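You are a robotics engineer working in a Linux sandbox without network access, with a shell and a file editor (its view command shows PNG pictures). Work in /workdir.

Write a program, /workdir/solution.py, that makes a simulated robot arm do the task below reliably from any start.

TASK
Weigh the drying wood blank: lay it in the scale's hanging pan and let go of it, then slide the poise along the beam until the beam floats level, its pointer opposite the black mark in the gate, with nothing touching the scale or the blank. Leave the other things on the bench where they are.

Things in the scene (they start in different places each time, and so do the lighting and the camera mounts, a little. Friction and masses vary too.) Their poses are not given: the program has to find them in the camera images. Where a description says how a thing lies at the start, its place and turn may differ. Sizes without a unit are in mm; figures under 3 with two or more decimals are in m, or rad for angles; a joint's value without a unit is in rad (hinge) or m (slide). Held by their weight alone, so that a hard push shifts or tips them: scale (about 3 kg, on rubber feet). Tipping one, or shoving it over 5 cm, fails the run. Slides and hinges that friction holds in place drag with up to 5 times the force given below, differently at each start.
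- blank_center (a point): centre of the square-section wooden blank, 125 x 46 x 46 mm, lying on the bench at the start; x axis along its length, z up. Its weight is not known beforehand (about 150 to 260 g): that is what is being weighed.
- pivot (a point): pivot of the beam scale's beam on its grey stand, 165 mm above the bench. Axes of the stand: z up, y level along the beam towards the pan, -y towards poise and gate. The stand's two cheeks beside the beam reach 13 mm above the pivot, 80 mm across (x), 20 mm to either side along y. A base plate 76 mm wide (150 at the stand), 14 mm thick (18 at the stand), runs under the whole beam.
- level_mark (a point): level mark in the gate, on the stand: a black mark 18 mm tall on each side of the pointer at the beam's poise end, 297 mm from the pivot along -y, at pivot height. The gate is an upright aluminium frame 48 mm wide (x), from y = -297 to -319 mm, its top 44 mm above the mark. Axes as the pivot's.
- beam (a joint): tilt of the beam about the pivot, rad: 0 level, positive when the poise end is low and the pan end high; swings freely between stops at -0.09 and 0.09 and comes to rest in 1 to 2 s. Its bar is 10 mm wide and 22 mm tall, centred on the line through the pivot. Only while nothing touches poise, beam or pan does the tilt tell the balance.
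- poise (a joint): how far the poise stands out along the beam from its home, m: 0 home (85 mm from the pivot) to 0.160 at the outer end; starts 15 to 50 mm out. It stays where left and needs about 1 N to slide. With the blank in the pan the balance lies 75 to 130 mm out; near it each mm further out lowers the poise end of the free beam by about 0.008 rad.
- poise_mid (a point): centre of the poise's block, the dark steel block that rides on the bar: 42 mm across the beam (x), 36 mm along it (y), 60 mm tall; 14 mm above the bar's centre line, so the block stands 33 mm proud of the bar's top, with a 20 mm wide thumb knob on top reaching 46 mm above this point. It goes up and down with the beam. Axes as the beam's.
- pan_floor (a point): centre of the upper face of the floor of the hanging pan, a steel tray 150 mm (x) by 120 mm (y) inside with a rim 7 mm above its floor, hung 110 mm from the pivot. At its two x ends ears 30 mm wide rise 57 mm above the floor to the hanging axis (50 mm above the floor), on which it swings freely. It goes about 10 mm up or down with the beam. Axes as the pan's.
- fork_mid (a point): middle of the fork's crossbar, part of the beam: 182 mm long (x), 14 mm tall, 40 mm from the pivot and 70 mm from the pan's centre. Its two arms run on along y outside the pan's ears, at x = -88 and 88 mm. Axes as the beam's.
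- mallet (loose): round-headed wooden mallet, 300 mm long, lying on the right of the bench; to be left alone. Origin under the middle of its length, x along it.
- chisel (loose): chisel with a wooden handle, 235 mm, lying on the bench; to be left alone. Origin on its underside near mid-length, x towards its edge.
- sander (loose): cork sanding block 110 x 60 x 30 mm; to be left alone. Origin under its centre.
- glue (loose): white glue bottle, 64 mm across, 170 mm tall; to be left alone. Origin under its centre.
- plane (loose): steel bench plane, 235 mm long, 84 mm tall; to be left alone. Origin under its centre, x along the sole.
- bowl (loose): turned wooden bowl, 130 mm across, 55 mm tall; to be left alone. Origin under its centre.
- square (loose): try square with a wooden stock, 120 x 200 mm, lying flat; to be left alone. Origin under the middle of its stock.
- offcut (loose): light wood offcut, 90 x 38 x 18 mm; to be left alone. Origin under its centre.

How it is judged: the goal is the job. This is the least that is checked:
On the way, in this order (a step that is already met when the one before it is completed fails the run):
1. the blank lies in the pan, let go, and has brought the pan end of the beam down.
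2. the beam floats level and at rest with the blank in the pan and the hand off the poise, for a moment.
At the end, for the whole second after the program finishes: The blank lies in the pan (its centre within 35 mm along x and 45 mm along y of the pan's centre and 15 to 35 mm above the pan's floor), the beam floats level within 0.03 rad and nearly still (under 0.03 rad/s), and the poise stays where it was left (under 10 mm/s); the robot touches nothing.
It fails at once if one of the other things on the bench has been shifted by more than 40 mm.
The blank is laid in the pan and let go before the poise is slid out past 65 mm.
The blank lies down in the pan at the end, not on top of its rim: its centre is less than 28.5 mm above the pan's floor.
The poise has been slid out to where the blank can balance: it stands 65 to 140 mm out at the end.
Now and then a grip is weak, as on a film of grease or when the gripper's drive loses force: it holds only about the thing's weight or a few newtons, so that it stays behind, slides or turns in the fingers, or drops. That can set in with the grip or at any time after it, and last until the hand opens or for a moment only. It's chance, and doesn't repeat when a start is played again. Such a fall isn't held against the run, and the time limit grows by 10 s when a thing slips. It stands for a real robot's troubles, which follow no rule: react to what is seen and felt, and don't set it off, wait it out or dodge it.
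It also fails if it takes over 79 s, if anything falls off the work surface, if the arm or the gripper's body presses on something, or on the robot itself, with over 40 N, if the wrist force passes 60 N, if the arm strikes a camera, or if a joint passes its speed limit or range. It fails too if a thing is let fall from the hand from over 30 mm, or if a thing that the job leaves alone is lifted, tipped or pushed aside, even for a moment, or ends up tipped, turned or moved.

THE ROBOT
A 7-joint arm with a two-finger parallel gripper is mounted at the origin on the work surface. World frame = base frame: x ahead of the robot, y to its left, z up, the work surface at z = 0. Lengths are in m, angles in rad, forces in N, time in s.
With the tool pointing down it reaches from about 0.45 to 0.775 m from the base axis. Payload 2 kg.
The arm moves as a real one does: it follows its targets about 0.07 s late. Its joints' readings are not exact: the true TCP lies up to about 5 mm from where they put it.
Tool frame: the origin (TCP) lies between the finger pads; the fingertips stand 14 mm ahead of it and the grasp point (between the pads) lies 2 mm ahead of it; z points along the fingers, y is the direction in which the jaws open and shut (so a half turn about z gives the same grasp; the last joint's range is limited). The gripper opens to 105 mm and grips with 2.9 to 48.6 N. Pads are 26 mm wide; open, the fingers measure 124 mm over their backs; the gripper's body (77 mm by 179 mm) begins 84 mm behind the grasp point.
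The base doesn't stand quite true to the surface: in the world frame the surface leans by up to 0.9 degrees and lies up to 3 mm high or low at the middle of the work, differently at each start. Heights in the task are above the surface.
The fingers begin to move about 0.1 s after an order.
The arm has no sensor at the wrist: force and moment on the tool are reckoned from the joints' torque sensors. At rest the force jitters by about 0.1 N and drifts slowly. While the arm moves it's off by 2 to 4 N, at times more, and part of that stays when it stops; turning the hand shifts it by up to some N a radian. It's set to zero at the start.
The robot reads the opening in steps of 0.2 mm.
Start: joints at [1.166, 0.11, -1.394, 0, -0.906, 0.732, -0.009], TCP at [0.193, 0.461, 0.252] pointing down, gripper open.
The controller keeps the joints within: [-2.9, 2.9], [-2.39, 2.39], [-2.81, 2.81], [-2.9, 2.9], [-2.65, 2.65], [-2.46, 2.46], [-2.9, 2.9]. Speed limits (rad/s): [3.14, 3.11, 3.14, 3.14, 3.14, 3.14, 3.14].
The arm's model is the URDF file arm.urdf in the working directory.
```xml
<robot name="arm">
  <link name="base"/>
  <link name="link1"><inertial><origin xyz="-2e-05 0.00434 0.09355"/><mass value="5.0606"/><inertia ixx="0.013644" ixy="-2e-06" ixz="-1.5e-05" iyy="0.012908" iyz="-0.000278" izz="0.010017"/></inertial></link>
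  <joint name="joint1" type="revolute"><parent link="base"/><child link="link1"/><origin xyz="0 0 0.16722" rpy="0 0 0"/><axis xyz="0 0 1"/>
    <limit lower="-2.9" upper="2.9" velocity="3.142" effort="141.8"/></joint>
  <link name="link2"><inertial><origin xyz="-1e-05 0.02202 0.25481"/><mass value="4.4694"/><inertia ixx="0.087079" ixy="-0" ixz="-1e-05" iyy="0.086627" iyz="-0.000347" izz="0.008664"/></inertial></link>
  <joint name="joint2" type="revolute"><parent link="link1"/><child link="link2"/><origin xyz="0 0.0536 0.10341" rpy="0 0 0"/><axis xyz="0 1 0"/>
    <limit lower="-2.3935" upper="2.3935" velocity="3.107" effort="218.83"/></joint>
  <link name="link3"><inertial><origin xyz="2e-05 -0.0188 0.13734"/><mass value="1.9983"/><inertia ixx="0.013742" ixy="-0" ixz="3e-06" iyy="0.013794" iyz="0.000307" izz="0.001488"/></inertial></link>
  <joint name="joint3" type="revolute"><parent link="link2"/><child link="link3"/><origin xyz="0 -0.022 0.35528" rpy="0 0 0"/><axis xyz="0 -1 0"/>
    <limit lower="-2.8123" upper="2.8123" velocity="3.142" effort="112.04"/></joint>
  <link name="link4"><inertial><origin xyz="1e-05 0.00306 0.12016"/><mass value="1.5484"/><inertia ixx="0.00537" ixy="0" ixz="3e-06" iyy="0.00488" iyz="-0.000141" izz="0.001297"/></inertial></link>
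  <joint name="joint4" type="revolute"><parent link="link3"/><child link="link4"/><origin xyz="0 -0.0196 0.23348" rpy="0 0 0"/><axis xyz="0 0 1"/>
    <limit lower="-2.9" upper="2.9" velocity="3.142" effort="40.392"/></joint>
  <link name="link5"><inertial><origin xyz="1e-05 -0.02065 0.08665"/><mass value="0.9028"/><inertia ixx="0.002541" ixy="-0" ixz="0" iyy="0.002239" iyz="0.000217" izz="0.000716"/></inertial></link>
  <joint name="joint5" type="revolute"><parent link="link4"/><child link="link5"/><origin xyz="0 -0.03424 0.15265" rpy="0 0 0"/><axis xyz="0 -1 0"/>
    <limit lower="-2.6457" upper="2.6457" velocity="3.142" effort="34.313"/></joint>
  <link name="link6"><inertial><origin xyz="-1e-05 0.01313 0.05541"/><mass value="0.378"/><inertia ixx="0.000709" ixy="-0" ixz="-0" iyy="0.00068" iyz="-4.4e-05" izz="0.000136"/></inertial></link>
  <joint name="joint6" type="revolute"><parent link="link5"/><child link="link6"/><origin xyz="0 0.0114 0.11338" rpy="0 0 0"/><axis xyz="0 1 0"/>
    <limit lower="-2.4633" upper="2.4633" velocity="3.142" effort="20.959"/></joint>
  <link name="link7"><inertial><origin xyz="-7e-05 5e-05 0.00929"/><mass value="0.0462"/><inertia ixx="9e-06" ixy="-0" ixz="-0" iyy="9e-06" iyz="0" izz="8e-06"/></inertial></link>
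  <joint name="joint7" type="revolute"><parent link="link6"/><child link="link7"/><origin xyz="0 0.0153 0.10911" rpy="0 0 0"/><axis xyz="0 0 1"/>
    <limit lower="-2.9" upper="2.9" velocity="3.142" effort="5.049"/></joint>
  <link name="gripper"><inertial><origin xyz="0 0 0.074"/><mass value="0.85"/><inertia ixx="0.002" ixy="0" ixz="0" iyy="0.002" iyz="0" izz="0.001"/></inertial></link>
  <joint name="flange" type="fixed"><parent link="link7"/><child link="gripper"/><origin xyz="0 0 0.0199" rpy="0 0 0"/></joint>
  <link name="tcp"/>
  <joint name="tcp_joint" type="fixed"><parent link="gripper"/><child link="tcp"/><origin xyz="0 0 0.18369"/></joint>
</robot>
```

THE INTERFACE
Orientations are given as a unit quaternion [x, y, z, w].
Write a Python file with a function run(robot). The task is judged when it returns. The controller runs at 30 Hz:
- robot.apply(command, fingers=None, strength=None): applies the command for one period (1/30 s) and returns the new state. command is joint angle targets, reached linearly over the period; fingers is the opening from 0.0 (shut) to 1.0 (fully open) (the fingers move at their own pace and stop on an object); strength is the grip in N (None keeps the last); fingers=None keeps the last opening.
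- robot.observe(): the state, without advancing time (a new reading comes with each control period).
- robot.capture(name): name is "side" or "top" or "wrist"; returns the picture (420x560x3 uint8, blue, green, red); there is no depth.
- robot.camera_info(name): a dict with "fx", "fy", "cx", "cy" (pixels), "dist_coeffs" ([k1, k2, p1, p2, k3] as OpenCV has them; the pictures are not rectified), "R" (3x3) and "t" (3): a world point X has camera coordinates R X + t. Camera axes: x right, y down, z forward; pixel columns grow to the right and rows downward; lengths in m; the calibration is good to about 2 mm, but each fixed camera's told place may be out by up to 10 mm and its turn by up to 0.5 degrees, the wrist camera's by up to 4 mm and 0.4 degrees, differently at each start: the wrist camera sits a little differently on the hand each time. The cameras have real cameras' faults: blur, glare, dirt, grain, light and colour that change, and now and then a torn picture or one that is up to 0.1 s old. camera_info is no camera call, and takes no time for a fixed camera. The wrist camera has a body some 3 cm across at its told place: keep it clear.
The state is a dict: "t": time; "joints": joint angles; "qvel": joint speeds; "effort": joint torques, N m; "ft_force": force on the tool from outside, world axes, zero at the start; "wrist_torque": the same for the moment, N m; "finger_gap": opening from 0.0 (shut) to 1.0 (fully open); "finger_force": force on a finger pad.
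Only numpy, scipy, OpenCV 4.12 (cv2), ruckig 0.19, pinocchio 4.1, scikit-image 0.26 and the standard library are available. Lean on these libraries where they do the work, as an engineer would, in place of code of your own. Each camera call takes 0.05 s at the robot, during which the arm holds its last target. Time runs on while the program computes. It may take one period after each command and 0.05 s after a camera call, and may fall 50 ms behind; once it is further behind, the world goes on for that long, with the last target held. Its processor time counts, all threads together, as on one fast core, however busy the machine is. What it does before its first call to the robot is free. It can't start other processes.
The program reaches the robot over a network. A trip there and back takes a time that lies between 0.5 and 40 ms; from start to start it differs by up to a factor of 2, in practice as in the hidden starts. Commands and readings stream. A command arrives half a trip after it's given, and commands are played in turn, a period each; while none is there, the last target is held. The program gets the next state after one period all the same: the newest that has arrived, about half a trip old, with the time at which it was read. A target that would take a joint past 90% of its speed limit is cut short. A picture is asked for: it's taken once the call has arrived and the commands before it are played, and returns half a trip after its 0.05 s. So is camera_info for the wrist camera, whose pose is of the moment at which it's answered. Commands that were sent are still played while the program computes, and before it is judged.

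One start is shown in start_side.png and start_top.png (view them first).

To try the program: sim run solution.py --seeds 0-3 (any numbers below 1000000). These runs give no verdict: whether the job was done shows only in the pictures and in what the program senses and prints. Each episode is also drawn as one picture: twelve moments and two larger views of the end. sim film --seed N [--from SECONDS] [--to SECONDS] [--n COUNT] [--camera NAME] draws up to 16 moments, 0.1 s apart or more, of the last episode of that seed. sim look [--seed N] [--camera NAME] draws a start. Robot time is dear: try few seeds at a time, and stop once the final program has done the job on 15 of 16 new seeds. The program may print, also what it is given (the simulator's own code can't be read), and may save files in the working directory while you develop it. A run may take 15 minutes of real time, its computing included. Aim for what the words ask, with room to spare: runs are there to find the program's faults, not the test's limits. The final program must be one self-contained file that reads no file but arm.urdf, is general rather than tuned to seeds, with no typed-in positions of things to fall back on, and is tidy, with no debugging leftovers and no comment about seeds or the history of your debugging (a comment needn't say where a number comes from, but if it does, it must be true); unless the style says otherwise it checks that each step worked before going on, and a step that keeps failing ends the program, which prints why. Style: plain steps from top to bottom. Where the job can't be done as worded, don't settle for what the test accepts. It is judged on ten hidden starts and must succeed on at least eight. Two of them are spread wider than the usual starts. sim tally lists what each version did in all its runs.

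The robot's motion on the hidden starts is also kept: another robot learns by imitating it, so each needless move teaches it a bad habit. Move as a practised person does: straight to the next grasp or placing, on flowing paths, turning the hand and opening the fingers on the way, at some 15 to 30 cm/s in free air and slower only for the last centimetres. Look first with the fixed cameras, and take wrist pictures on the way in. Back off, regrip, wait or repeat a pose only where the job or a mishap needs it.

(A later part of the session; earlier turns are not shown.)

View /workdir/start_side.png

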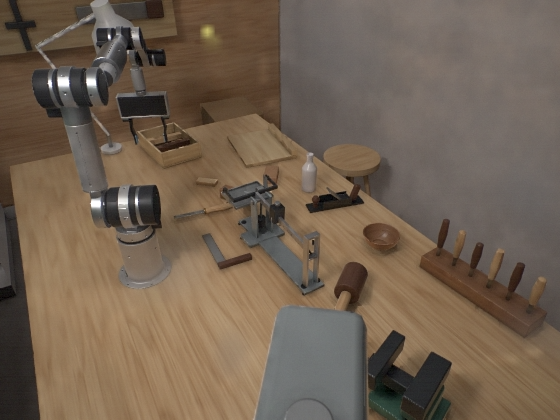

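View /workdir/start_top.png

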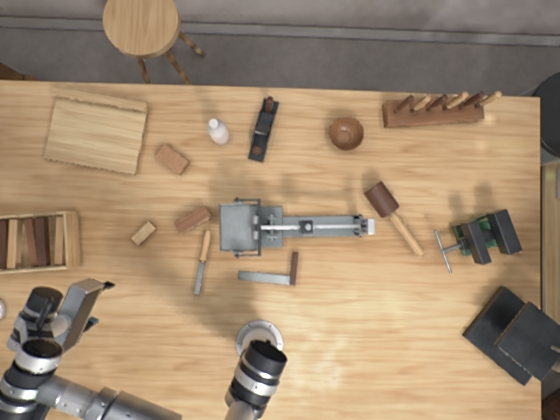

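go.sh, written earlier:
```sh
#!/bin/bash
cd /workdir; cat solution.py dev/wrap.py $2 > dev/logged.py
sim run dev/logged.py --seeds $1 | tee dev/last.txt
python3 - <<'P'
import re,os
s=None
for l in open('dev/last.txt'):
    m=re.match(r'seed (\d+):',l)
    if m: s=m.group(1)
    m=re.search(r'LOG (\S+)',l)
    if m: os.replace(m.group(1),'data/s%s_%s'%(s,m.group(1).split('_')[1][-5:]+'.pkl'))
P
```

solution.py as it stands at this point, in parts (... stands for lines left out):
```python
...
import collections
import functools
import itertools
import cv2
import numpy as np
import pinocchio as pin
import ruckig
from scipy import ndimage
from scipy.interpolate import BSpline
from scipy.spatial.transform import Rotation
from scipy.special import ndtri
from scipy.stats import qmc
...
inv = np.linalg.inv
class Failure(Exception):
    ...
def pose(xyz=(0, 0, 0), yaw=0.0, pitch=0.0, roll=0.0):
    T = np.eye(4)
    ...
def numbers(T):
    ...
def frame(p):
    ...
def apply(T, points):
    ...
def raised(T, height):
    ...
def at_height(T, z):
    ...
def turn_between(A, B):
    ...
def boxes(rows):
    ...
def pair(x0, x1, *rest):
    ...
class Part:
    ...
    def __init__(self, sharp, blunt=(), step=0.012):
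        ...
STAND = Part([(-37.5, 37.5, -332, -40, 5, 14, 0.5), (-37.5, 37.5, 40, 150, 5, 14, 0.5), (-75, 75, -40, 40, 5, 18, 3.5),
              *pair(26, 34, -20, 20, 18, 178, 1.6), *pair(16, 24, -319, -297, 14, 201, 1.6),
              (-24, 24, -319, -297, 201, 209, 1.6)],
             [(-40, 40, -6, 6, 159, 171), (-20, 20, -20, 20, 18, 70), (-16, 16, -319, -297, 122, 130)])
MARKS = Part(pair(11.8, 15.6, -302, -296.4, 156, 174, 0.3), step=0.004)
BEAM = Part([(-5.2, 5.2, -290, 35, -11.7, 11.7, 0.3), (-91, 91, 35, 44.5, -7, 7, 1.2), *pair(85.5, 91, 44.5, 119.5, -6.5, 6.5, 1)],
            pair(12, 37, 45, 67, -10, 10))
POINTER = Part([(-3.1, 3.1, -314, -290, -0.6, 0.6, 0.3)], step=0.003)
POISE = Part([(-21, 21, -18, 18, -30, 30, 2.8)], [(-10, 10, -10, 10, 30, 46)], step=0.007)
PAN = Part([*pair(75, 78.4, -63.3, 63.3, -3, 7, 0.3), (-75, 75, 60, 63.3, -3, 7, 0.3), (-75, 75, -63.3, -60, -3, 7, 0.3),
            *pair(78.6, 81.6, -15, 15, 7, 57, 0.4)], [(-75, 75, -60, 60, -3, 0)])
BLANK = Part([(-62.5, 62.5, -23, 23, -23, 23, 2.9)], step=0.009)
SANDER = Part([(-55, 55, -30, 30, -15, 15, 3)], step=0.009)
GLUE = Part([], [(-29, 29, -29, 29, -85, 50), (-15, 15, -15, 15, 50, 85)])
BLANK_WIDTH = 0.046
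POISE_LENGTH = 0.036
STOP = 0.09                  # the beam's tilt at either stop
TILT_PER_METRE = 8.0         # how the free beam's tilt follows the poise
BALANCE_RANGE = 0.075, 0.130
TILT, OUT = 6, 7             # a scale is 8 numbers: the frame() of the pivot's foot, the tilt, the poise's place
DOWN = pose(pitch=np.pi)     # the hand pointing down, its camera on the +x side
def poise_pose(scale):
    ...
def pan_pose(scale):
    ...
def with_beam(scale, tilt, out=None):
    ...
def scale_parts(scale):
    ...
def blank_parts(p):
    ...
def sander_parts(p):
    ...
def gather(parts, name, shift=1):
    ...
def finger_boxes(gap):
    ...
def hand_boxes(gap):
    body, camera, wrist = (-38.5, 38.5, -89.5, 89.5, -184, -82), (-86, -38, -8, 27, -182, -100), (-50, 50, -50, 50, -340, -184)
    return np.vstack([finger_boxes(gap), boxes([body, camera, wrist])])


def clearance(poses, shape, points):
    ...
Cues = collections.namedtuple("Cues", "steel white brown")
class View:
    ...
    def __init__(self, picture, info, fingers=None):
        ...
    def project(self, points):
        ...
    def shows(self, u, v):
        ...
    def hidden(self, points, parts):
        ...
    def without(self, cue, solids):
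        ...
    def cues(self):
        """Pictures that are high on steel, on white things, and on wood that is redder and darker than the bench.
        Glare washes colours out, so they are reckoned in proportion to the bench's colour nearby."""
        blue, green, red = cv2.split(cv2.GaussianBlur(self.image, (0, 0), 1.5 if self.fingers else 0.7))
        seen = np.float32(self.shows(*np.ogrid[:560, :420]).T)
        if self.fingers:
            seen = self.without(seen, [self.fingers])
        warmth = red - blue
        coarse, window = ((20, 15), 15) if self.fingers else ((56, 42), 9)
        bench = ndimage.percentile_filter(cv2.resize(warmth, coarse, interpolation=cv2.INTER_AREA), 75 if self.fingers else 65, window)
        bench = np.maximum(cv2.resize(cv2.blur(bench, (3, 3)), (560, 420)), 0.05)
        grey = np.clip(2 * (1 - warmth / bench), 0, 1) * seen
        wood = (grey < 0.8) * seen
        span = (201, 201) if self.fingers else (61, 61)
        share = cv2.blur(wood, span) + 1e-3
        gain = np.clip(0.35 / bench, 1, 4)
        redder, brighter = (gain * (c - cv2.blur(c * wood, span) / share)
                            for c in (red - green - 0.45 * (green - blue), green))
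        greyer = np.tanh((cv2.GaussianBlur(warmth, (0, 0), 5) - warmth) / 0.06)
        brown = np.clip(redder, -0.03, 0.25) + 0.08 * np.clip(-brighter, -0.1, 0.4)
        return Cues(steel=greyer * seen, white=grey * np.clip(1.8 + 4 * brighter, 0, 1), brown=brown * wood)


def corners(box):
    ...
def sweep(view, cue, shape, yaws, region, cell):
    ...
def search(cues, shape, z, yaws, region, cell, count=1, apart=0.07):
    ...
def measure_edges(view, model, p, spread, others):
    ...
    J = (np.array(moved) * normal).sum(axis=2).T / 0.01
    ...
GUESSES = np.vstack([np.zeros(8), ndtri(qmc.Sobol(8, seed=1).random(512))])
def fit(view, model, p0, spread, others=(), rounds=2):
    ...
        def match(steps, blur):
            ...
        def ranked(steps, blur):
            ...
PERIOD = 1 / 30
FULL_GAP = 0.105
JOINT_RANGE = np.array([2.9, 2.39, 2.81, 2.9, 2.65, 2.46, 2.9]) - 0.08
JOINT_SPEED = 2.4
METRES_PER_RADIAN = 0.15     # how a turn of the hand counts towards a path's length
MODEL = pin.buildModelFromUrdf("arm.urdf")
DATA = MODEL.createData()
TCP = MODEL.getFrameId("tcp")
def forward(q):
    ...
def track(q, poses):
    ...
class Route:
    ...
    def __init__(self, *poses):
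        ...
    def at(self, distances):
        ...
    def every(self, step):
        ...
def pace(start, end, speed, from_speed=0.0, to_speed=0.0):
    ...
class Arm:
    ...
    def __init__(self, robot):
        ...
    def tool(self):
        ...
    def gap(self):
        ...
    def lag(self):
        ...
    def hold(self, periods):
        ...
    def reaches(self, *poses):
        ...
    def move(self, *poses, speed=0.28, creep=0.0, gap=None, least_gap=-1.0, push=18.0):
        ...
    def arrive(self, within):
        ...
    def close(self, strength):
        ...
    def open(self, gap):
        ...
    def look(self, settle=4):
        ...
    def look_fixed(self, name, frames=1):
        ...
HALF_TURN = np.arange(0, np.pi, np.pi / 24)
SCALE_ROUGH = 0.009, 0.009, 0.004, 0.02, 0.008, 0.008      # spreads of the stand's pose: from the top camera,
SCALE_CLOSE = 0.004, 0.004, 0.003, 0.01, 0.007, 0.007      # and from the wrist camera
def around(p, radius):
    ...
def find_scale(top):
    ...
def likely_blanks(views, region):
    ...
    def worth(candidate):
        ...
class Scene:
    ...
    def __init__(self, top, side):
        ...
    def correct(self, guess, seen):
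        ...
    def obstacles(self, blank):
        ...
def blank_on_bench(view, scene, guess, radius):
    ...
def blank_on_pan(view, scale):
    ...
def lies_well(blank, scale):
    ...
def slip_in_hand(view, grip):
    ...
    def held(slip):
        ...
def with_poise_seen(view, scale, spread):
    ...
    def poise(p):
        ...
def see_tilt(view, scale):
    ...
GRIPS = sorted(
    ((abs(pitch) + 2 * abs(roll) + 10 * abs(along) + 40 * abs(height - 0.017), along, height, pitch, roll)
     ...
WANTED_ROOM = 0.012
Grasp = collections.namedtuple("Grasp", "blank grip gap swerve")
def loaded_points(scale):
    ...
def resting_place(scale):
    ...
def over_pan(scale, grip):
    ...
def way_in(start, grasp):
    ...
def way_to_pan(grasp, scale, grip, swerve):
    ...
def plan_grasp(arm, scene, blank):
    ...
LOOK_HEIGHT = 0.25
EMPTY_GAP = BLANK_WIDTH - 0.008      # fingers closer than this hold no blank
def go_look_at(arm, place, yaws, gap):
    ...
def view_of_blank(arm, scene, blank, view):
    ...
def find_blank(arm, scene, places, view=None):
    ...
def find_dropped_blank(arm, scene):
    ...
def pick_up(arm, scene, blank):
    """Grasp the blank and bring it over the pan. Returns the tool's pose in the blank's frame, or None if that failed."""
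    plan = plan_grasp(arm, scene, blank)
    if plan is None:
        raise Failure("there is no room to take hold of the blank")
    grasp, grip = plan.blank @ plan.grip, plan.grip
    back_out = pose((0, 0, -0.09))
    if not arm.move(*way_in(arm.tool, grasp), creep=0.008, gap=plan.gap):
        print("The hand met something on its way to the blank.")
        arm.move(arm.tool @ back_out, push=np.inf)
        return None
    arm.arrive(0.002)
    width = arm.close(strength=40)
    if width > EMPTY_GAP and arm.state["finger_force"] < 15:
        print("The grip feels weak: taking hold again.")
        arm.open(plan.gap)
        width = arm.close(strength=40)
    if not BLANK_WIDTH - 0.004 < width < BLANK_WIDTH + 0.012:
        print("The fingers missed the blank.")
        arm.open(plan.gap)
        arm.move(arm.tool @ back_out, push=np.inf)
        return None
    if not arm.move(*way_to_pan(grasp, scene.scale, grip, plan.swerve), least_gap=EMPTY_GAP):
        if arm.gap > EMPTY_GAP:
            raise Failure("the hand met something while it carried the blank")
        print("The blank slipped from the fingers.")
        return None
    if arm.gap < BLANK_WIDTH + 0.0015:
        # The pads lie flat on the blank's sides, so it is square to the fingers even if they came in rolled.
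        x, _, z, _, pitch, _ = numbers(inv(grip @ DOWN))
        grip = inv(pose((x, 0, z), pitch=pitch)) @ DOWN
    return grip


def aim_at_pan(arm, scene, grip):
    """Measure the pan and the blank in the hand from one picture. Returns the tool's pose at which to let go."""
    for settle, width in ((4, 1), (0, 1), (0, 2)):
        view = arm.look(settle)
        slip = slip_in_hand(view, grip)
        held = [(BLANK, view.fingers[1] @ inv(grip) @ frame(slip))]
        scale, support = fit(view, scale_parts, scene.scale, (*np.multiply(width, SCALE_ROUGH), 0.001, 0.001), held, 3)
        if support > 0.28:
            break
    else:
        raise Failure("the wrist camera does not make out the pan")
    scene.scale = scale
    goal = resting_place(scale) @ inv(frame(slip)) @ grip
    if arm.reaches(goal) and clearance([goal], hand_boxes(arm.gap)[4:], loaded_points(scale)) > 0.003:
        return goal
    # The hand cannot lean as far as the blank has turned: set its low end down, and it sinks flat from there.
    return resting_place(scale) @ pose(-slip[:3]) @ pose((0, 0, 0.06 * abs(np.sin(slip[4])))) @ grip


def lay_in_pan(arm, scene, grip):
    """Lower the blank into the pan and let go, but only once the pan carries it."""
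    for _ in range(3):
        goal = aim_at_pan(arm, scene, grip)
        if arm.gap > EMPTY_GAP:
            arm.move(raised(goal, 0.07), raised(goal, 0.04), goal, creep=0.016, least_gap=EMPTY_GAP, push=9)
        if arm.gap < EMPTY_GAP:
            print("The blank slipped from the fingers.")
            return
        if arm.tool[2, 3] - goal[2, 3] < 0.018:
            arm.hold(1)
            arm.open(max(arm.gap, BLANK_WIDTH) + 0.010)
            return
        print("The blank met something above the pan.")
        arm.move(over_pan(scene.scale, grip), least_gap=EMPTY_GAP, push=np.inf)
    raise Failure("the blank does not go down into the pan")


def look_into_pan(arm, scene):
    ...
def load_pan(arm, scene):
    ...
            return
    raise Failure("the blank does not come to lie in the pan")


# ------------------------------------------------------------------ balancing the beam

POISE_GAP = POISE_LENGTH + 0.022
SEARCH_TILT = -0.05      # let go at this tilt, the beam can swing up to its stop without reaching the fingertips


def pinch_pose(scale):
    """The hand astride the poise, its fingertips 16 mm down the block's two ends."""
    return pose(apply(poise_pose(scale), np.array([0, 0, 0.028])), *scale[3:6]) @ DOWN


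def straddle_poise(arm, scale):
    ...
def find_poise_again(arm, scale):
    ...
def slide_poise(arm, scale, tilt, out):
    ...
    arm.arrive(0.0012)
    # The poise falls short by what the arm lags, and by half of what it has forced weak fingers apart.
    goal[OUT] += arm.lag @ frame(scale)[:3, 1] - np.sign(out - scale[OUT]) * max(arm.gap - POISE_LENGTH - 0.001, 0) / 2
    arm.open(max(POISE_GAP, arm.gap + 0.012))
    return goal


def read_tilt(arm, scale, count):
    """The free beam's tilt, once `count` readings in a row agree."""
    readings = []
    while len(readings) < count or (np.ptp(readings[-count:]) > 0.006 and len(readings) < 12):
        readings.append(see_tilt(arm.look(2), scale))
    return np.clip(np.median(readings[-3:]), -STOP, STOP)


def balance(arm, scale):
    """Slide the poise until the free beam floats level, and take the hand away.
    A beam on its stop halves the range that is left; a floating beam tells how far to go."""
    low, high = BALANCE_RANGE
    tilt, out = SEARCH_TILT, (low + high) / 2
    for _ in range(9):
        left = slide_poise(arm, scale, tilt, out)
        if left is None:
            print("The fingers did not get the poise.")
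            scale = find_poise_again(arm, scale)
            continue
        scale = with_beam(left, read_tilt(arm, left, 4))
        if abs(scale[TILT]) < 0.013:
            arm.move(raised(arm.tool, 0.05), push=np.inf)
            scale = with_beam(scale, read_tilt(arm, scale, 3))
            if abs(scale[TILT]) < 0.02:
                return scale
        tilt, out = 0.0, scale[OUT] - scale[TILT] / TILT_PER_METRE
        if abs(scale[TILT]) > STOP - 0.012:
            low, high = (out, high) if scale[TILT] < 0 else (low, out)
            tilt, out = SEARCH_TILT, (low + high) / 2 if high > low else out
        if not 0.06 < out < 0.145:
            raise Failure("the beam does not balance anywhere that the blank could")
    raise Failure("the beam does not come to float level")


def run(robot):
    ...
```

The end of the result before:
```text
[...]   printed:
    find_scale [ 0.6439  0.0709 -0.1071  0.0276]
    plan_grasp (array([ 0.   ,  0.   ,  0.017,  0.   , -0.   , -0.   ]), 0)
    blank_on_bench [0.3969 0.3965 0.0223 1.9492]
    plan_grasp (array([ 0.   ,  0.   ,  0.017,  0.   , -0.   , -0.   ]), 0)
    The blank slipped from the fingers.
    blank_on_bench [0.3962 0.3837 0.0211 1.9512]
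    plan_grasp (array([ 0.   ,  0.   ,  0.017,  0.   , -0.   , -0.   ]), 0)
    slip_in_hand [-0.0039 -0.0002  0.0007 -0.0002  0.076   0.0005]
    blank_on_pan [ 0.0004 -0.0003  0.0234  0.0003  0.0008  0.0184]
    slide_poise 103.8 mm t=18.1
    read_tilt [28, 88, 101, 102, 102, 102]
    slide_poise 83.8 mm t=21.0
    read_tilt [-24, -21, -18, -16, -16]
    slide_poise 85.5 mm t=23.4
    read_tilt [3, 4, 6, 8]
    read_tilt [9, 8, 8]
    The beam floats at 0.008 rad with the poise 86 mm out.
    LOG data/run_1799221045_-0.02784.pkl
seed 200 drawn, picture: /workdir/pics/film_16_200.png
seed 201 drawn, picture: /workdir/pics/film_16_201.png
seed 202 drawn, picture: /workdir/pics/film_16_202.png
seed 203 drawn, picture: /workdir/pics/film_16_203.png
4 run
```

```bash
cd /workdir; sim film --seed 203 --from 4 --to 11 --n 12; sed -n '1,30p;95,140p;520,800p' solution.py
```

```text
picture: /workdir/pics/part_0_203.png
"""Weigh the wood blank: lay it in the pan of the beam scale, then slide the poise until the beam floats level.

The fixed cameras give the layout. The wrist camera refines it on the way in, by fitting box models of the
blank and the scale to the picture's edges, and reads the tilt of the beam. Poses are 4x4 matrices, in metres.
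"""
import collections
import functools
import itertools

import cv2
import numpy as np
import pinocchio as pin
import ruckig
from scipy import ndimage
from scipy.interpolate import BSpline
from scipy.spatial.transform import Rotation
from scipy.special import ndtri
from scipy.stats import qmc

cv2.setNumThreads(1)
inv = np.linalg.inv


class Failure(Exception):
    """A step could not be done."""


# ------------------------------------------------------------------ shapes

def pose(xyz=(0, 0, 0), yaw=0.0, pitch=0.0, roll=0.0):

# Sizes that the task does not give were measured in wrist pictures.
STAND = Part([(-37.5, 37.5, -332, -40, 5, 14, 0.5), (-37.5, 37.5, 40, 150, 5, 14, 0.5), (-75, 75, -40, 40, 5, 18, 3.5),
              *pair(26, 34, -20, 20, 18, 178, 1.6), *pair(16, 24, -319, -297, 14, 201, 1.6),
              (-24, 24, -319, -297, 201, 209, 1.6)],
             [(-40, 40, -6, 6, 159, 171), (-20, 20, -20, 20, 18, 70), (-16, 16, -319, -297, 122, 130)])
MARKS = Part(pair(11.8, 15.6, -302, -296.4, 156, 174, 0.3), step=0.004)
BEAM = Part([(-5.2, 5.2, -290, 35, -11.7, 11.7, 0.3), (-91, 91, 35, 44.5, -7, 7, 1.2), *pair(85.5, 91, 44.5, 119.5, -6.5, 6.5, 1)],
            pair(12, 37, 45, 67, -10, 10))
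POINTER = Part([(-3.1, 3.1, -314, -290, -0.6, 0.6, 0.3)], step=0.003)
POISE = Part([(-21, 21, -18, 18, -30, 30, 2.8)], [(-10, 10, -10, 10, 30, 46)], step=0.007)
PAN = Part([*pair(75, 78.4, -63.3, 63.3, -3, 7, 0.3), (-75, 75, 60, 63.3, -3, 7, 0.3), (-75, 75, -63.3, -60, -3, 7, 0.3),
            *pair(78.6, 81.6, -15, 15, 7, 57, 0.4)], [(-75, 75, -60, 60, -3, 0)])
BLANK = Part([(-62.5, 62.5, -23, 23, -23, 23, 2.9)], step=0.009)
SANDER = Part([(-55, 55, -30, 30, -15, 15, 3)], step=0.009)
GLUE = Part([], [(-29, 29, -29, 29, -85, 50), (-15, 15, -15, 15, 50, 85)])

BLANK_WIDTH = 0.046
POISE_LENGTH = 0.036
STOP = 0.09                  # the beam's tilt at either stop
TILT_PER_METRE = 8.0         # how the free beam's tilt follows the poise
BALANCE_RANGE = 0.075, 0.130
TILT, OUT = 6, 7             # a scale is 8 numbers: the frame() of the pivot's foot, the tilt, the poise's place
DOWN = pose(pitch=np.pi)     # the hand pointing down, its camera on the +x side


def poise_pose(scale):
    return frame(scale) @ pose((0, 0, 0.165), roll=scale[TILT]) @ pose((0, -0.085 - scale[OUT], 0.014))


def pan_pose(scale):
    return frame(scale) @ pose((0, 0.110 * np.cos(scale[TILT]), 0.115 + 0.110 * np.sin(scale[TILT])))


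def with_beam(scale, tilt, out=None):
    return np.r_[scale[:6], tilt, scale[OUT] if out is None else out]


def scale_parts(scale):
    beam = frame(scale) @ pose((0, 0, 0.165), roll=scale[TILT])
    stand = frame(scale)
    return [(STAND, stand), (MARKS, stand), (BEAM, beam), (POINTER, beam), (POISE, poise_pose(scale)), (PAN, pan_pose(scale))]


def blank_parts(p):
    return [(BLANK, frame(p))]
            self.state = self.robot.apply(self.q, fingers=0.0, strength=strength)
            gaps.append(self.gap)
        return self.gap

    def open(self, gap):
        for _ in range(45):
            self.state = self.robot.apply(self.q, fingers=gap / FULL_GAP)
            if self.gap > gap - 0.002:
                return
        raise Failure("the fingers do not open")

    def look(self, settle=4):
        """A wrist picture, taken once the arm has caught up with its target."""
        self.hold(settle)
        picture, info = self.robot.capture("wrist"), self.robot.camera_info("wrist")
        return View(picture, info, (finger_boxes(self.gap), forward(self.state["joints"])))

    def look_fixed(self, name, frames=1):
        pictures = [self.robot.capture(name) for _ in range(frames)]
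        return View(np.mean(pictures, axis=0, dtype=np.float32), self.robot.camera_info(name))


# ------------------------------------------------------------------ finding things

HALF_TURN = np.arange(0, np.pi, np.pi / 24)
SCALE_ROUGH = 0.009, 0.009, 0.004, 0.02, 0.008, 0.008      # spreads of the stand's pose: from the top camera,
SCALE_CLOSE = 0.004, 0.004, 0.003, 0.01, 0.007, 0.007      # and from the wrist camera


def around(p, radius):
    return p[0] - radius, p[0] + radius, p[1] - radius, p[1] + radius


def find_scale(top):
    """The empty scale, from the top camera: grey outlines suggest places, and its edges decide between them."""
    outline = boxes([(-78, 78, 47, 173, 128, 132), (-38, 38, -330, 0, 10, 14)])
    found = search([(top, top.cues.steel)], outline, 0.0, np.arange(-0.7, 0.71, 0.05), (0.3, 0.8, -0.35, 0.3), 0.006, 3, 0.02)
    fits = [fit(top, scale_parts, np.r_[place, STOP, 0.032], (0.006, 0.008, 0.001, 0.03, 0.002, 0.002, 0.001, 0.012))
            for place, _ in found]
    scale, support = max(fits, key=lambda result: result[1])
    if support < 0.2:
        raise Failure("the scale is not to be seen")
    return scale


def likely_blanks(views, region):
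    """Up to three places within the arm's reach where the blank may lie, the likeliest first."""
    cues = [(view, view.cues.brown) for view in views]
    found = search(cues, BLANK.boxes, 0.023, HALF_TURN, region, 0.005, 6)
    found = [(place, score) for place, score in found if 0.36 < np.hypot(*place[:2]) < 0.82][:3]

    def worth(candidate):
        place, score = candidate
        as_blank, as_sander = (search(cues[:1], part.boxes, z, HALF_TURN, around(place, 0.015), 0.003)[0][1]
                               for part, z in ((BLANK, 0.023), (SANDER, 0.015)))
        return score * (0.65 if as_blank < 0.88 * as_sander else 1.0)

    return [place for place, _ in sorted(found, key=worth, reverse=True)]


class Scene:
    """What is known of the things on the bench: the scale, and the two things that may stand in the hand's way."""

    def __init__(self, top, side):
        self.scale = find_scale(top)
        self.pan_side = 0.25, 0.8, self.scale[1], self.scale[1] + 0.7
        self.blank_places = likely_blanks([top, side], self.pan_side)
        if not self.blank_places:
            raise Failure("the blank is not to be seen")
        known = [(part.boxes, T) for part, T in scale_parts(self.scale) + blank_parts(self.blank_places[0])]
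        near = around(self.blank_places[0], 0.25)
        white = [(view, view.without(view.cues.white, known)) for view in (top, side)]
        (glue, glue_score), = search(white, GLUE.boxes[:1], 0.085, [0.0], near, 0.005)
        (sander, sander_score), = search([(top, top.without(top.cues.brown, known))], SANDER.boxes, 0.015, HALF_TURN, near, 0.005)
        self.clutter = {part: place for part, place, seen in
                        ((GLUE, glue, glue_score > 0.42), (SANDER, sander, sander_score > 0.012)) if seen}
        self.in_wrist_frame = False

    def correct(self, guess, seen):
        """Take out the top camera's error, the first time the wrist camera sees a thing that it guessed."""
        offset = seen[:3] - guess[:3]
        if not self.in_wrist_frame and np.linalg.norm(offset) < 0.03:
            for thing in (self.scale, *self.clutter.values()):
                thing[:3] += offset
        self.in_wrist_frame = True

    def obstacles(self, blank):
        """Points that fill the things the hand could meet. Clutter seen where the blank lies was seen wrongly."""
        clutter = [(part, frame(place)) for part, place in self.clutter.items()
                   if clearance([frame(blank)], 0.7 * BLANK.boxes, apply(frame(place), part.points)) > 0]
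        return gather(scale_parts(self.scale) + clutter, "points")


def blank_on_bench(view, scene, guess, radius):
    """The blank's pose within `radius` of the guess, or None if nothing lies there or the sander does."""
    cues, region = [(view, view.cues.brown)], around(guess, radius)
    (place, score), = search(cues, BLANK.boxes, guess[2], HALF_TURN, region, 0.003)
    (rival, rival_score), = search(cues, SANDER.boxes, guess[2] - 0.008, HALF_TURN, around(place, 0.03), 0.003)
    if max(score, rival_score) < 0.02:
        return None
    if rival_score > 1.15 * score:
        scene.clutter[SANDER] = rival
        return None
    blank, support = fit(view, blank_parts, place, (0.004, 0.004, 0.004, 0.05, 0.008, 0.008), scale_parts(scene.scale), 3)
    return blank if support > 0.15 else None


def blank_on_pan(view, scale):
    """The blank's pose on the loaded pan, or None if it is not to be seen there."""
    middle = numbers(pan_pose(scale) @ pose((0, 0, 0.023)))
    cues = [(view, view.cues.brown)]
    (place, _), = search(cues, BLANK.boxes, middle[2], middle[3] + HALF_TURN, around(middle, 0.06), 0.003)
    fits = [fit(view, blank_parts, start, spread, scale_parts(scale), 3) for start, spread in
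            ((middle, (0.004, 0.004, 0.003, 0.03, 0.02, 0.03)), (place, (0.006, 0.006, 0.005, 0.07, 0.05, 0.1)))]
    blank, support = fits[0] if fits[0][1] > fits[1][1] - 0.08 else fits[1]
    return blank if support > 0.25 else None


def lies_well(blank, scale):
    """Whether the blank lies on the pan's floor, all of it inside the rim."""
    extent = np.abs(apply(inv(pan_pose(scale)) @ frame(blank), corners(BLANK.boxes[0]))).max(axis=0)
    return (extent < (0.076, 0.062, 0.056)).all()


def slip_in_hand(view, grip):
    """How the blank sits in the fingers, against how it was grasped."""
    def held(slip):
        return [(BLANK, view.fingers[1] @ inv(grip) @ frame(slip))]

    slip, support = fit(view, held, np.zeros(6), (0.004, 0.002, 0.004, 0.01, 0.02, 0.02), rounds=3)
    for pitch in (0.0, -0.4, 0.4) if support < 0.5 else ():
        start = numbers(grip @ pose(pitch=pitch) @ inv(grip)) - (0, 0, 0.005, 0, 0, 0)
        other, other_support = fit(view, held, start, (0.008, 0.002, 0.007, 0.01, 0.15, 0.03), rounds=3)
        if other_support > max(support + 0.12, 0.4):
            slip, support = other, other_support - 0.12
    return slip if support > 0.25 else np.zeros(6)


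def with_poise_seen(view, scale, spread):
    """The scale with the poise's place fitted by itself: beside the stand's many edges its few would not count."""
    def poise(p):
        return [(POISE, poise_pose(with_beam(scale, scale[TILT], p[0])))]

    rest = [(part, T) for part, T in scale_parts(scale) if part is not POISE]
    fits = [fit(view, poise, [scale[OUT] + k * spread], [0.3 * spread], rest) for k in (-1, -0.5, 0, 0.5, 1)]
    (out,), _ = max(fits, key=lambda result: result[1])
    return with_beam(scale, scale[TILT], out)


def see_tilt(view, scale):
    """The beam's tilt against the stand: mostly from the pointer between the marks, and from the bar."""
    spread = 0.003, 0.003, 0.003, 0.006, 0.008, 0.008, 0.07, 0.002
    return fit(view, scale_parts, with_beam(scale, 0), spread, rounds=3)[0][TILT]


# ------------------------------------------------------------------ planning the grasp

GRIPS = sorted(
    ((abs(pitch) + 2 * abs(roll) + 10 * abs(along) + 40 * abs(height - 0.017), along, height, pitch, roll)
     for along in (0, -0.012, 0.012, -0.024, 0.024) for height in (0.017, 0.022)
     for pitch in np.arange(-5, 6) * 0.17 for roll in (0, -0.12, 0.12, -0.24, 0.24, -0.36, 0.36)))
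WANTED_ROOM = 0.012
Grasp = collections.namedtuple("Grasp", "blank grip gap swerve")


def loaded_points(scale):
    return gather(scale_parts(with_beam(scale, -STOP)), "points")


def resting_place(scale):
    """Where the blank is let go: in the middle of the pan, which it has pressed almost down to its stop."""
    return pan_pose(with_beam(scale, -STOP)) @ pose((0, 0, 0.023 + 0.006))


def over_pan(scale, grip):
    return raised(resting_place(scale), 0.095) @ grip


def way_in(start, grasp):
    back = [grasp @ pose((0, 0, -d)) for d in (0.14, 0.08, 0.04)]
    back[0] = at_height(back[0], max(back[0][2, 3], min(start[2, 3], 0.2)))
    return [*back, grasp]


def way_to_pan(grasp, scale, grip, swerve):
    """Up, away from the pan by `swerve` where it overhangs, and over it."""
    end = over_pan(scale, grip)
    away = grasp[:2, 3] - end[:2, 3]
    aside = pose((*(swerve * away / max(np.linalg.norm(away), 1e-3)), 0)) @ grasp
    top = max(end[2, 3], grasp[2, 3] + 0.08)
    return [raised(grasp, 0.035), raised(aside, 0.07), at_height(aside, top), at_height(end, top + 0.01), end]


def plan_grasp(arm, scene, blank):
    """The plainest grasp that keeps the hand clear of the scale and the clutter, both at the blank and in the pan.
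    Returns the blank's frame, the tool's pose in it, the fingers' opening and the swerve on the way up."""
    points, bench = scene.obstacles(blank), scene.scale[2]
    loaded = loaded_points(scene.scale)
    rest = resting_place(scene.scale)
    ends = [frame(blank), frame(blank) @ pose(yaw=np.pi)]
    turning = np.array([0.2 * (turn_between(arm.tool, B @ DOWN) + turn_between(B, rest)) for B in ends])
    options = sorted(((grip[0] + turning[k], k, *grip[1:]) for grip in GRIPS for k in (0, 1)))
    best, best_cost = None, np.inf
    for cost, k, along, height, pitch, roll in options:
        if cost >= best_cost:
            break
        grip = pose((along, 0, height - 0.015 * abs(roll))) @ DOWN @ pose(pitch=pitch) @ pose(roll=roll)
        grasp, gap = ends[k] @ grip, BLANK_WIDTH + 0.016 + 0.025 * abs(roll)
        least = max(0.003, WANTED_ROOM - (best_cost - cost) / 100)
        room = clearance([grasp], hand_boxes(gap), points)
        if room < least or apply(grasp, corners(hand_boxes(gap)[4]))[:, 2].min() < bench + 0.04:
            continue
        room = min(room, clearance([rest @ grip], hand_boxes(gap)[4:], loaded))
        route = Route(arm.tool, *way_in(arm.tool, grasp)).every(0.025)
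        room = min(room, clearance(route[::-1][:8], hand_boxes(gap), points))
        path = track(arm.q, route) if room >= least else None
        if path is None:
            continue
        for swerve in (0, 0.04, 0.08):
            carry = Route(grasp, *way_to_pan(grasp, scene.scale, grip, swerve)).every(0.025)
            left = min(room, clearance(carry, hand_boxes(gap), points),
                       0.002 + clearance(carry[2:] @ inv(grip), BLANK.boxes, points))
            total = cost + 3 * swerve + 100 * max(0, WANTED_ROOM - left)
            if left >= least and total < best_cost and track(path[-1], [*carry, rest @ grip]) is not None:
                best, best_cost = Grasp(ends[k], grip, gap, swerve), total
            if left >= min(room, WANTED_ROOM):
                break
    return best


# ------------------------------------------------------------------ loading the pan

LOOK_HEIGHT = 0.25
EMPTY_GAP = BLANK_WIDTH - 0.008      # fingers closer than this hold no blank


def go_look_at(arm, place, yaws, gap):
    """Bring the wrist camera over a place on the bench, with the first of the yaws that the arm can reach."""
    climb = [at_height(arm.tool, LOOK_HEIGHT + 0.03)] if arm.tool[2, 3] < LOOK_HEIGHT - 0.02 else []
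    for yaw in (*yaws, np.arctan2(place[1], place[0])):
        goal = pose((*place[:2], LOOK_HEIGHT), yaw) @ pose((-0.064, 0, 0)) @ DOWN
        if arm.reaches(*climb, goal):
            if not arm.move(*climb, goal, gap=gap):
                raise Failure("the hand met something in free air")
            break
    return arm.look()


def view_of_blank(arm, scene, blank, view):
    """The view if it shows most of the blank; else a new one, with the hand turned as the grasp will need it."""
    if view is not None and view.shows(*view.project(apply(frame(blank), BLANK.mids)).T).mean() > 0.65:
        return view
    plan = plan_grasp(arm, scene, blank)
    return go_look_at(arm, blank, [numbers(plan.blank)[3]] if plan else [], plan.gap if plan else 0.062)


def find_blank(arm, scene, places, view=None):
    """Look at the likely places in turn until the wrist camera sees the blank."""
    for guess in places:
        view = view_of_blank(arm, scene, guess, view)
        blank = blank_on_bench(view, scene, guess, 0.04)
        if blank is None:
            view = arm.look(0)
            blank = blank_on_bench(view, scene, guess, 0.07)
        if blank is not None:
            better = view_of_blank(arm, scene, blank, view)
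            if better is not view:
                view, blank = better, blank_on_bench(better, scene, blank, 0.04)
        if blank is not None:
            scene.correct(guess, blank)
            if np.linalg.norm(blank[:2] - pan_pose(scene.scale)[:2, 3]) < 0.2:
                scale, support = fit(view, scale_parts, scene.scale, (*SCALE_ROUGH, 0.001, 0.001), blank_parts(blank))
                if support > 0.35:
                    scene.scale = scale
            return blank
    return None


def find_dropped_blank(arm, scene):
    """Look for the blank on the bench under the hand; failing that, take the arm out of the top camera's way."""
    below = arm.tool[:3, 3]
```

View /workdir/pics/part_0_203.png

View /workdir/pics/film_16_201.png

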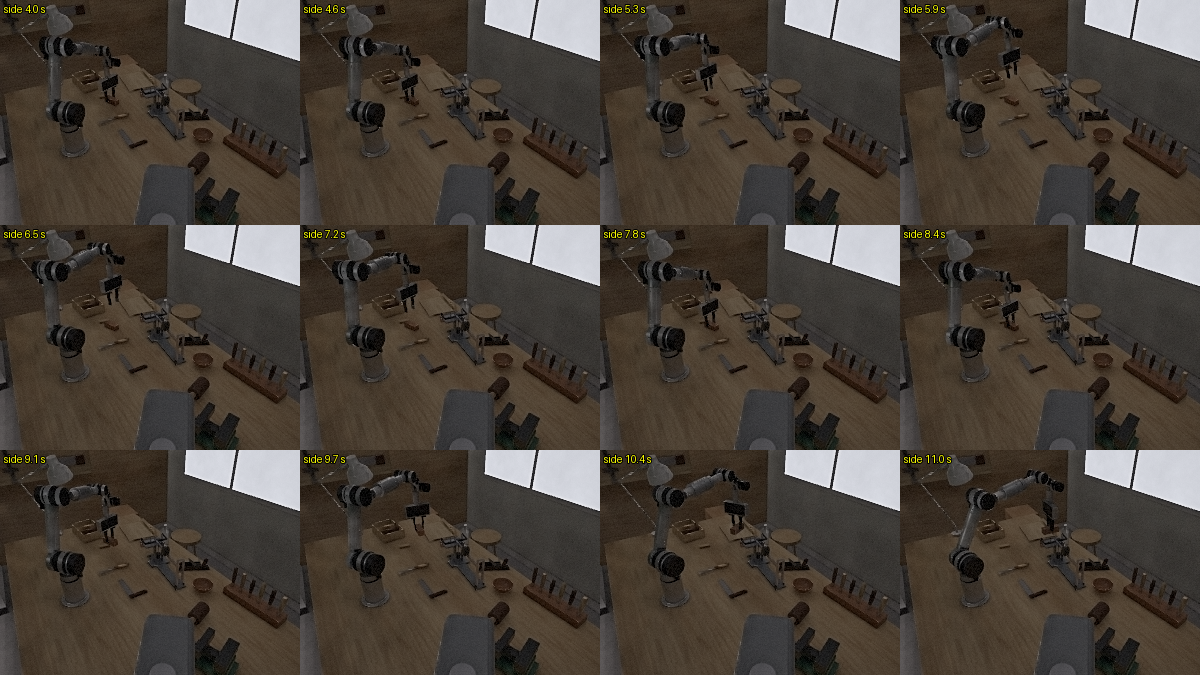

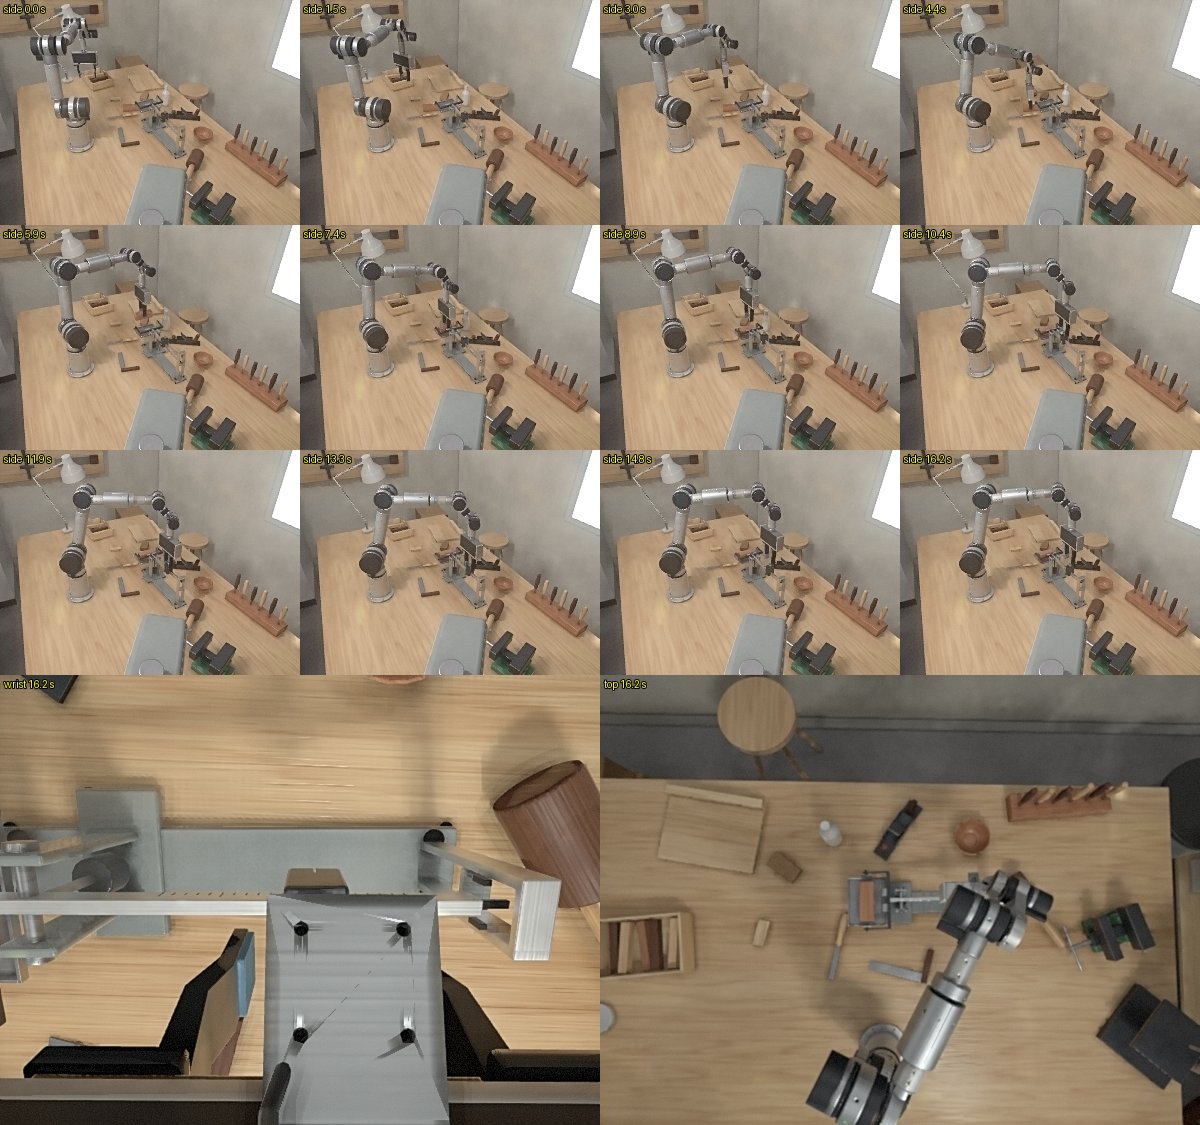

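```bash
cd /workdir; python3 - <<'E'
s=open('solution.py').read()
def rep(a,b):
    global s
    assert s.count(a)==1,(s.count(a),a)
    s=s.replace(a,b)
rep("(0.004, 0.002, 0.004, 0.01, 0.02, 0.02), rounds=3)","(0.004, 0.002, 0.004, 0.01, 0.005, 0.02), rounds=3)")
rep("""    (place, _), = search(cues, BLANK.boxes, middle[2], middle[3] + HALF_TURN, around(middle, 0.06), 0.003)
""","""    (place, score), = search(cues, BLANK.boxes, middle[2], middle[3] + HALF_TURN, around(middle, 0.06), 0.003)
""")
rep("    return blank if support > 0.25 else None\n","    return blank if support > 0.25 and score > 0.008 else None\n")
rep("for settle, width in ((4, 1), (0, 1), (0, 2)):","for settle, width in ((4, 1), (3, 1), (3, 2)):")
rep("""        if support > 0.28:
            break
    else:
        raise Failure("the wrist camera does not make out the pan")
    scene.scale = scale
""","""        if arm.gap < EMPTY_GAP:
            return None
        if support > 0.28:
            break
    else:
        raise Failure("the wrist camera does not make out the pan")
    scene.scale = scale
""")
rep('''from one picture. Returns the tool's pose at which to let go."""''','''from one picture.
    Returns the tool's pose at which to let go, or None if the blank is no longer held."""''')
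rep("""        if arm.gap > EMPTY_GAP:
            arm.move(raised(goal, 0.07), raised(goal, 0.04), goal, creep=0.016, least_gap=EMPTY_GAP, push=9)
        if arm.gap < EMPTY_GAP:
""","""        if goal is not None:
            arm.move(raised(goal, 0.07), raised(goal, 0.04), goal, creep=0.016, least_gap=EMPTY_GAP, push=9)
        if goal is None or arm.gap < EMPTY_GAP:
""")
rep("""        self.pan_side = 0.25, 0.8, self.scale[1], self.scale[1] + 0.7
        self.blank_places = likely_blanks([top, side], self.pan_side)""","""        pan_side = 0.25, 0.8, self.scale[1], self.scale[1] + 0.7
        self.blank_places = likely_blanks([top, side], pan_side)""")
rep("""        (sander, sander_score), = search([(top, top.without(top.cues.brown, known))], SANDER.boxes, 0.015, HALF_TURN, near, 0.005)
""","""        brown = [(top, top.without(top.cues.brown, known))]
        (sander, sander_score), = search(brown, SANDER.boxes, 0.015, HALF_TURN, near, 0.005)
""")
rep("""    found = search([(top, top.cues.steel)], outline, 0.0, np.arange(-0.7, 0.71, 0.05), (0.3, 0.8, -0.35, 0.3), 0.006, 3, 0.02)
""","""    yaws, within_reach = np.arange(-0.7, 0.71, 0.05), (0.3, 0.8, -0.35, 0.3)
    found = search([(top, top.cues.steel)], outline, 0.0, yaws, within_reach, 0.006, count=3, apart=0.02)
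""")
rep("""(-91, 91, 35, 44.5, -7, 7, 1.2), *pair(85.5, 91, 44.5, 119.5, -6.5, 6.5, 1)],
            pair(""","""(-91, 91, 35, 44.5, -7, 7, 1.2),
             *pair(85.5, 91, 44.5, 119.5, -6.5, 6.5, 1)], pair(""")
rep("""    beam = frame(scale) @ pose((0, 0, 0.165), roll=scale[TILT])
    stand = frame(scale)
    return [(STAND, stand), (MARKS, stand), (BEAM, beam), (POINTER, beam), (POISE, poise_pose(scale)), (PAN, pan_pose(scale))]""",
"""    stand = frame(scale)
    beam = stand @ pose((0, 0, 0.165), roll=scale[TILT])
    return [(STAND, stand), (MARKS, stand), (BEAM, beam), (POINTER, beam),
            (POISE, poise_pose(scale)), (PAN, pan_pose(scale))]""")
rep("""    body, camera, wrist = (-38.5, 38.5, -89.5, 89.5, -184, -82), (-86, -38, -8, 27, -182, -100), (-50, 50, -50, 50, -340, -184)
""","""    \"\"\"The hand in the tool's frame: four boxes of fingers, then body, camera and wrist.\"\"\"
    body = -38.5, 38.5, -89.5, 89.5, -184, -82
    camera = -86, -38, -8, 27, -182, -100
    wrist = -50, 50, -50, 50, -340, -184
""")
rep("""        bench = ndimage.percentile_filter(cv2.resize(warmth, coarse, interpolation=cv2.INTER_AREA), 75 if self.fingers else 65, window)
""","""        bench = ndimage.percentile_filter(cv2.resize(warmth, coarse, interpolation=cv2.INTER_AREA), rank, window)
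""")
rep("coarse, window = ((20, 15), 15) if self.fingers else ((56, 42), 9)","coarse, rank, window = ((20, 15), 75, 15) if self.fingers else ((56, 42), 65, 9)")
rep("GRIPS = sorted(\n","# Ways to hold the blank: (cost, offset along it, height above its centre, the hand's pitch, its roll).\nGRIPS = sorted(\n")
rep("""    Returns the blank's frame, the tool's pose in it, the fingers' opening and the swerve on the way up.""","""    Returns the blank's frame, the tool's pose in it, the fingers' opening and the swerve on the way up; or None.""")
rep("""without reaching the fingertips
""","""without reaching the fingertips
CLOSE_BIAS = 0.006       # from astride the poise the tilt reads this much high, as measured with the beam on its stops
""")
rep("def read_tilt(arm, scale, count):","def read_tilt(arm, scale, count, bias=0.0):")
rep("np.median(readings[-3:]), -STOP","np.median(readings[-3:]) - bias, -STOP")
rep("read_tilt(arm, left, 4))","read_tilt(arm, left, 4, CLOSE_BIAS))")
open('solution.py','w').write(s)
E
cat > dev/hook_base.py <<'E'

class HOOK:
    def __init__(s,r): s.r=r; s.n=0; s.left=None; s.st=None
    def __getattr__(s,k): return getattr(s.r,k)
    def apply(s,q,fingers=None,strength=None):
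        if s.st and s.st['finger_force']>20: s.n+=1
        if s.left is None and s.n and WHEN(s,forward(q)[:3,3]): s.left=6; print('forced drop at',forward(q)[:3,3])
        if s.left:
            s.left-=1; fingers=0.56 if s.left else 0.0
        s.st=s.r.apply(q,fingers=fingers,strength=strength); return s.st
E
(echo; echo "WHEN=lambda s,p: s.n>38"; cat dev/hook_base.py) > dev/hookA.py
(echo; echo "WHEN=lambda s,p: any(e[0]=='fit' and e[1]=='held' for e in s.r.ev[-40:]) and p[2]<0.215"; cat dev/hook_base.py) > dev/hookB.py
cat > dev/hookC.py <<'E'

class HOOK:
    def __init__(s,r): s.r=r; s.n=0
    def __getattr__(s,k): return getattr(s.r,k)
    def apply(s,q,fingers=None,strength=None):
        if s.n: s.n+=1
        if s.n==25: strength=2.9
        if s.n==45: strength=40
        st=s.r.apply(q,fingers=fingers,strength=strength)
        if not s.n and st['finger_force']>20: s.n=1
        return st
E
dev/go.sh 202 dev/hookA.py; dev/go.sh 201 dev/hookB.py; dev/go.sh 78 dev/hookC.py
```

```text
seed 202: ran (26.14 s, 0.37 s of it while the program computed)
  peaks (forces smoothed over 0.04 s; joint_speed as a share of its limit): {'wrist_N': 4.53, 'joint_speed': 0.37}
  printed:
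    find_scale [ 0.5524 -0.1058  0.0773  0.0248]
    plan_grasp (array([ 0.   ,  0.   ,  0.017,  0.   , -0.   , -0.   ]), 0)
    blank_on_bench [0.3859 0.3677 0.0229 1.8572]
    plan_grasp (array([ 0.   ,  0.   ,  0.017,  0.   , -0.   , -0.   ]), 0)
    forced drop at [0.4262 0.2675 0.2279]
    The blank slipped from the fingers.
    plan_grasp (array([ 0.   ,  0.   ,  0.017,  0.   , -0.   , -0.   ]), 0)
    blank_on_bench [0.4553 0.2439 0.0225 0.8178]
    plan_grasp (array([ 0.   ,  0.   ,  0.017,  0.   , -0.   , -0.   ]), 0)
    slip_in_hand [ 0.0003  0.0017  0.      0.0005  0.0005 -0.0021]
    blank_on_pan [-0.001   0.0013  0.0214 -0.0025 -0.0055  0.038 ]
    slide_poise 103.1 mm t=18.8
    read_tilt [-7, 21, 55, 82, 96, 86, 94, 95, 84, 82, 61, 61]
    slide_poise 96.8 mm t=22.6
    read_tilt [25, 21, 17, 10, 10, 9, 9]
    read_tilt [11, 11, 11]
    The beam floats at 0.011 rad with the poise 97 mm out.
    LOG data/run_1799221191_-0.06481.pkl
seed 202 drawn, picture: /workdir/pics/film_17_202.png
1 run
seed 201: ran (18.05 s, 0.27 s of it while the program computed)
  peaks (forces smoothed over 0.04 s; joint_speed as a share of its limit): {'wrist_N': 14.81, 'joint_speed': 0.32}
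  printed:
    find_scale [ 0.5057 -0.0496  0.0352  0.0389]
    plan_grasp (array([ 0.   ,  0.   ,  0.017,  0.   , -0.   , -0.   ]), 0)
    blank_on_bench [0.4421 0.2339 0.021  2.842 ]
    plan_grasp (array([ 0.   ,  0.   ,  0.017,  0.   , -0.   , -0.   ]), 0)
    slip_in_hand [ 0.0008 -0.0013 -0.004  -0.0013  0.0478  0.0057]
    forced drop at [0.4954 0.0572 0.2108]
    The blank slipped from the fingers.
    blank_on_pan [ 0.0007 -0.0005  0.0257  0.0062 -0.0194  0.0388]
    slide_poise 102.3 mm t=11.9
    read_tilt [-39, -33, -26, -21, -18, -15, -14, -13]
    slide_poise 103.7 mm t=15.0
    read_tilt [13, 12, 10, 9]
    read_tilt [0, 3, 3]
    The beam floats at 0.003 rad with the poise 104 mm out.
    LOG data/run_1799221243_-0.05121.pkl
seed 201 drawn, picture: /workdir/pics/film_18_201.png
1 run
seed 78: ran (19.11 s, 0.47 s of it while the program computed)
  peaks (forces smoothed over 0.04 s; joint_speed as a share of its limit): {'wrist_N': 9.27, 'joint_speed': 0.48}
  printed:
    find_scale [ 0.5149 -0.0194  0.1371  0.029 ]
    plan_grasp (array([-0.012,  0.   ,  0.017,  0.   , -0.17 , -0.   ]), 0)
    blank_on_bench [0.417  0.2375 0.0242 2.743 ]
    plan_grasp (array([-0.012,  0.   ,  0.017,  0.   , -0.17 , -0.   ]), 0)
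    slip_in_hand [ 0.0007 -0.0021 -0.     -0.0009  0.      0.0037]
    blank_on_pan [ 0.0015  0.001   0.0262  0.0036  0.0005 -0.0003]
    slide_poise 102.7 mm t=12.7
    read_tilt [-83, -85, -85, -85]
    slide_poise 120.5 mm t=15.6
    read_tilt [-21, -12, -3, 0, 2, 4, 2]
    read_tilt [-6, -8, -6]
    The beam floats at -0.006 rad with the poise 121 mm out.
    LOG data/run_1799221284_-0.02605.pkl
seed 78 drawn, picture: /workdir/pics/film_19_78.png
1 run
```

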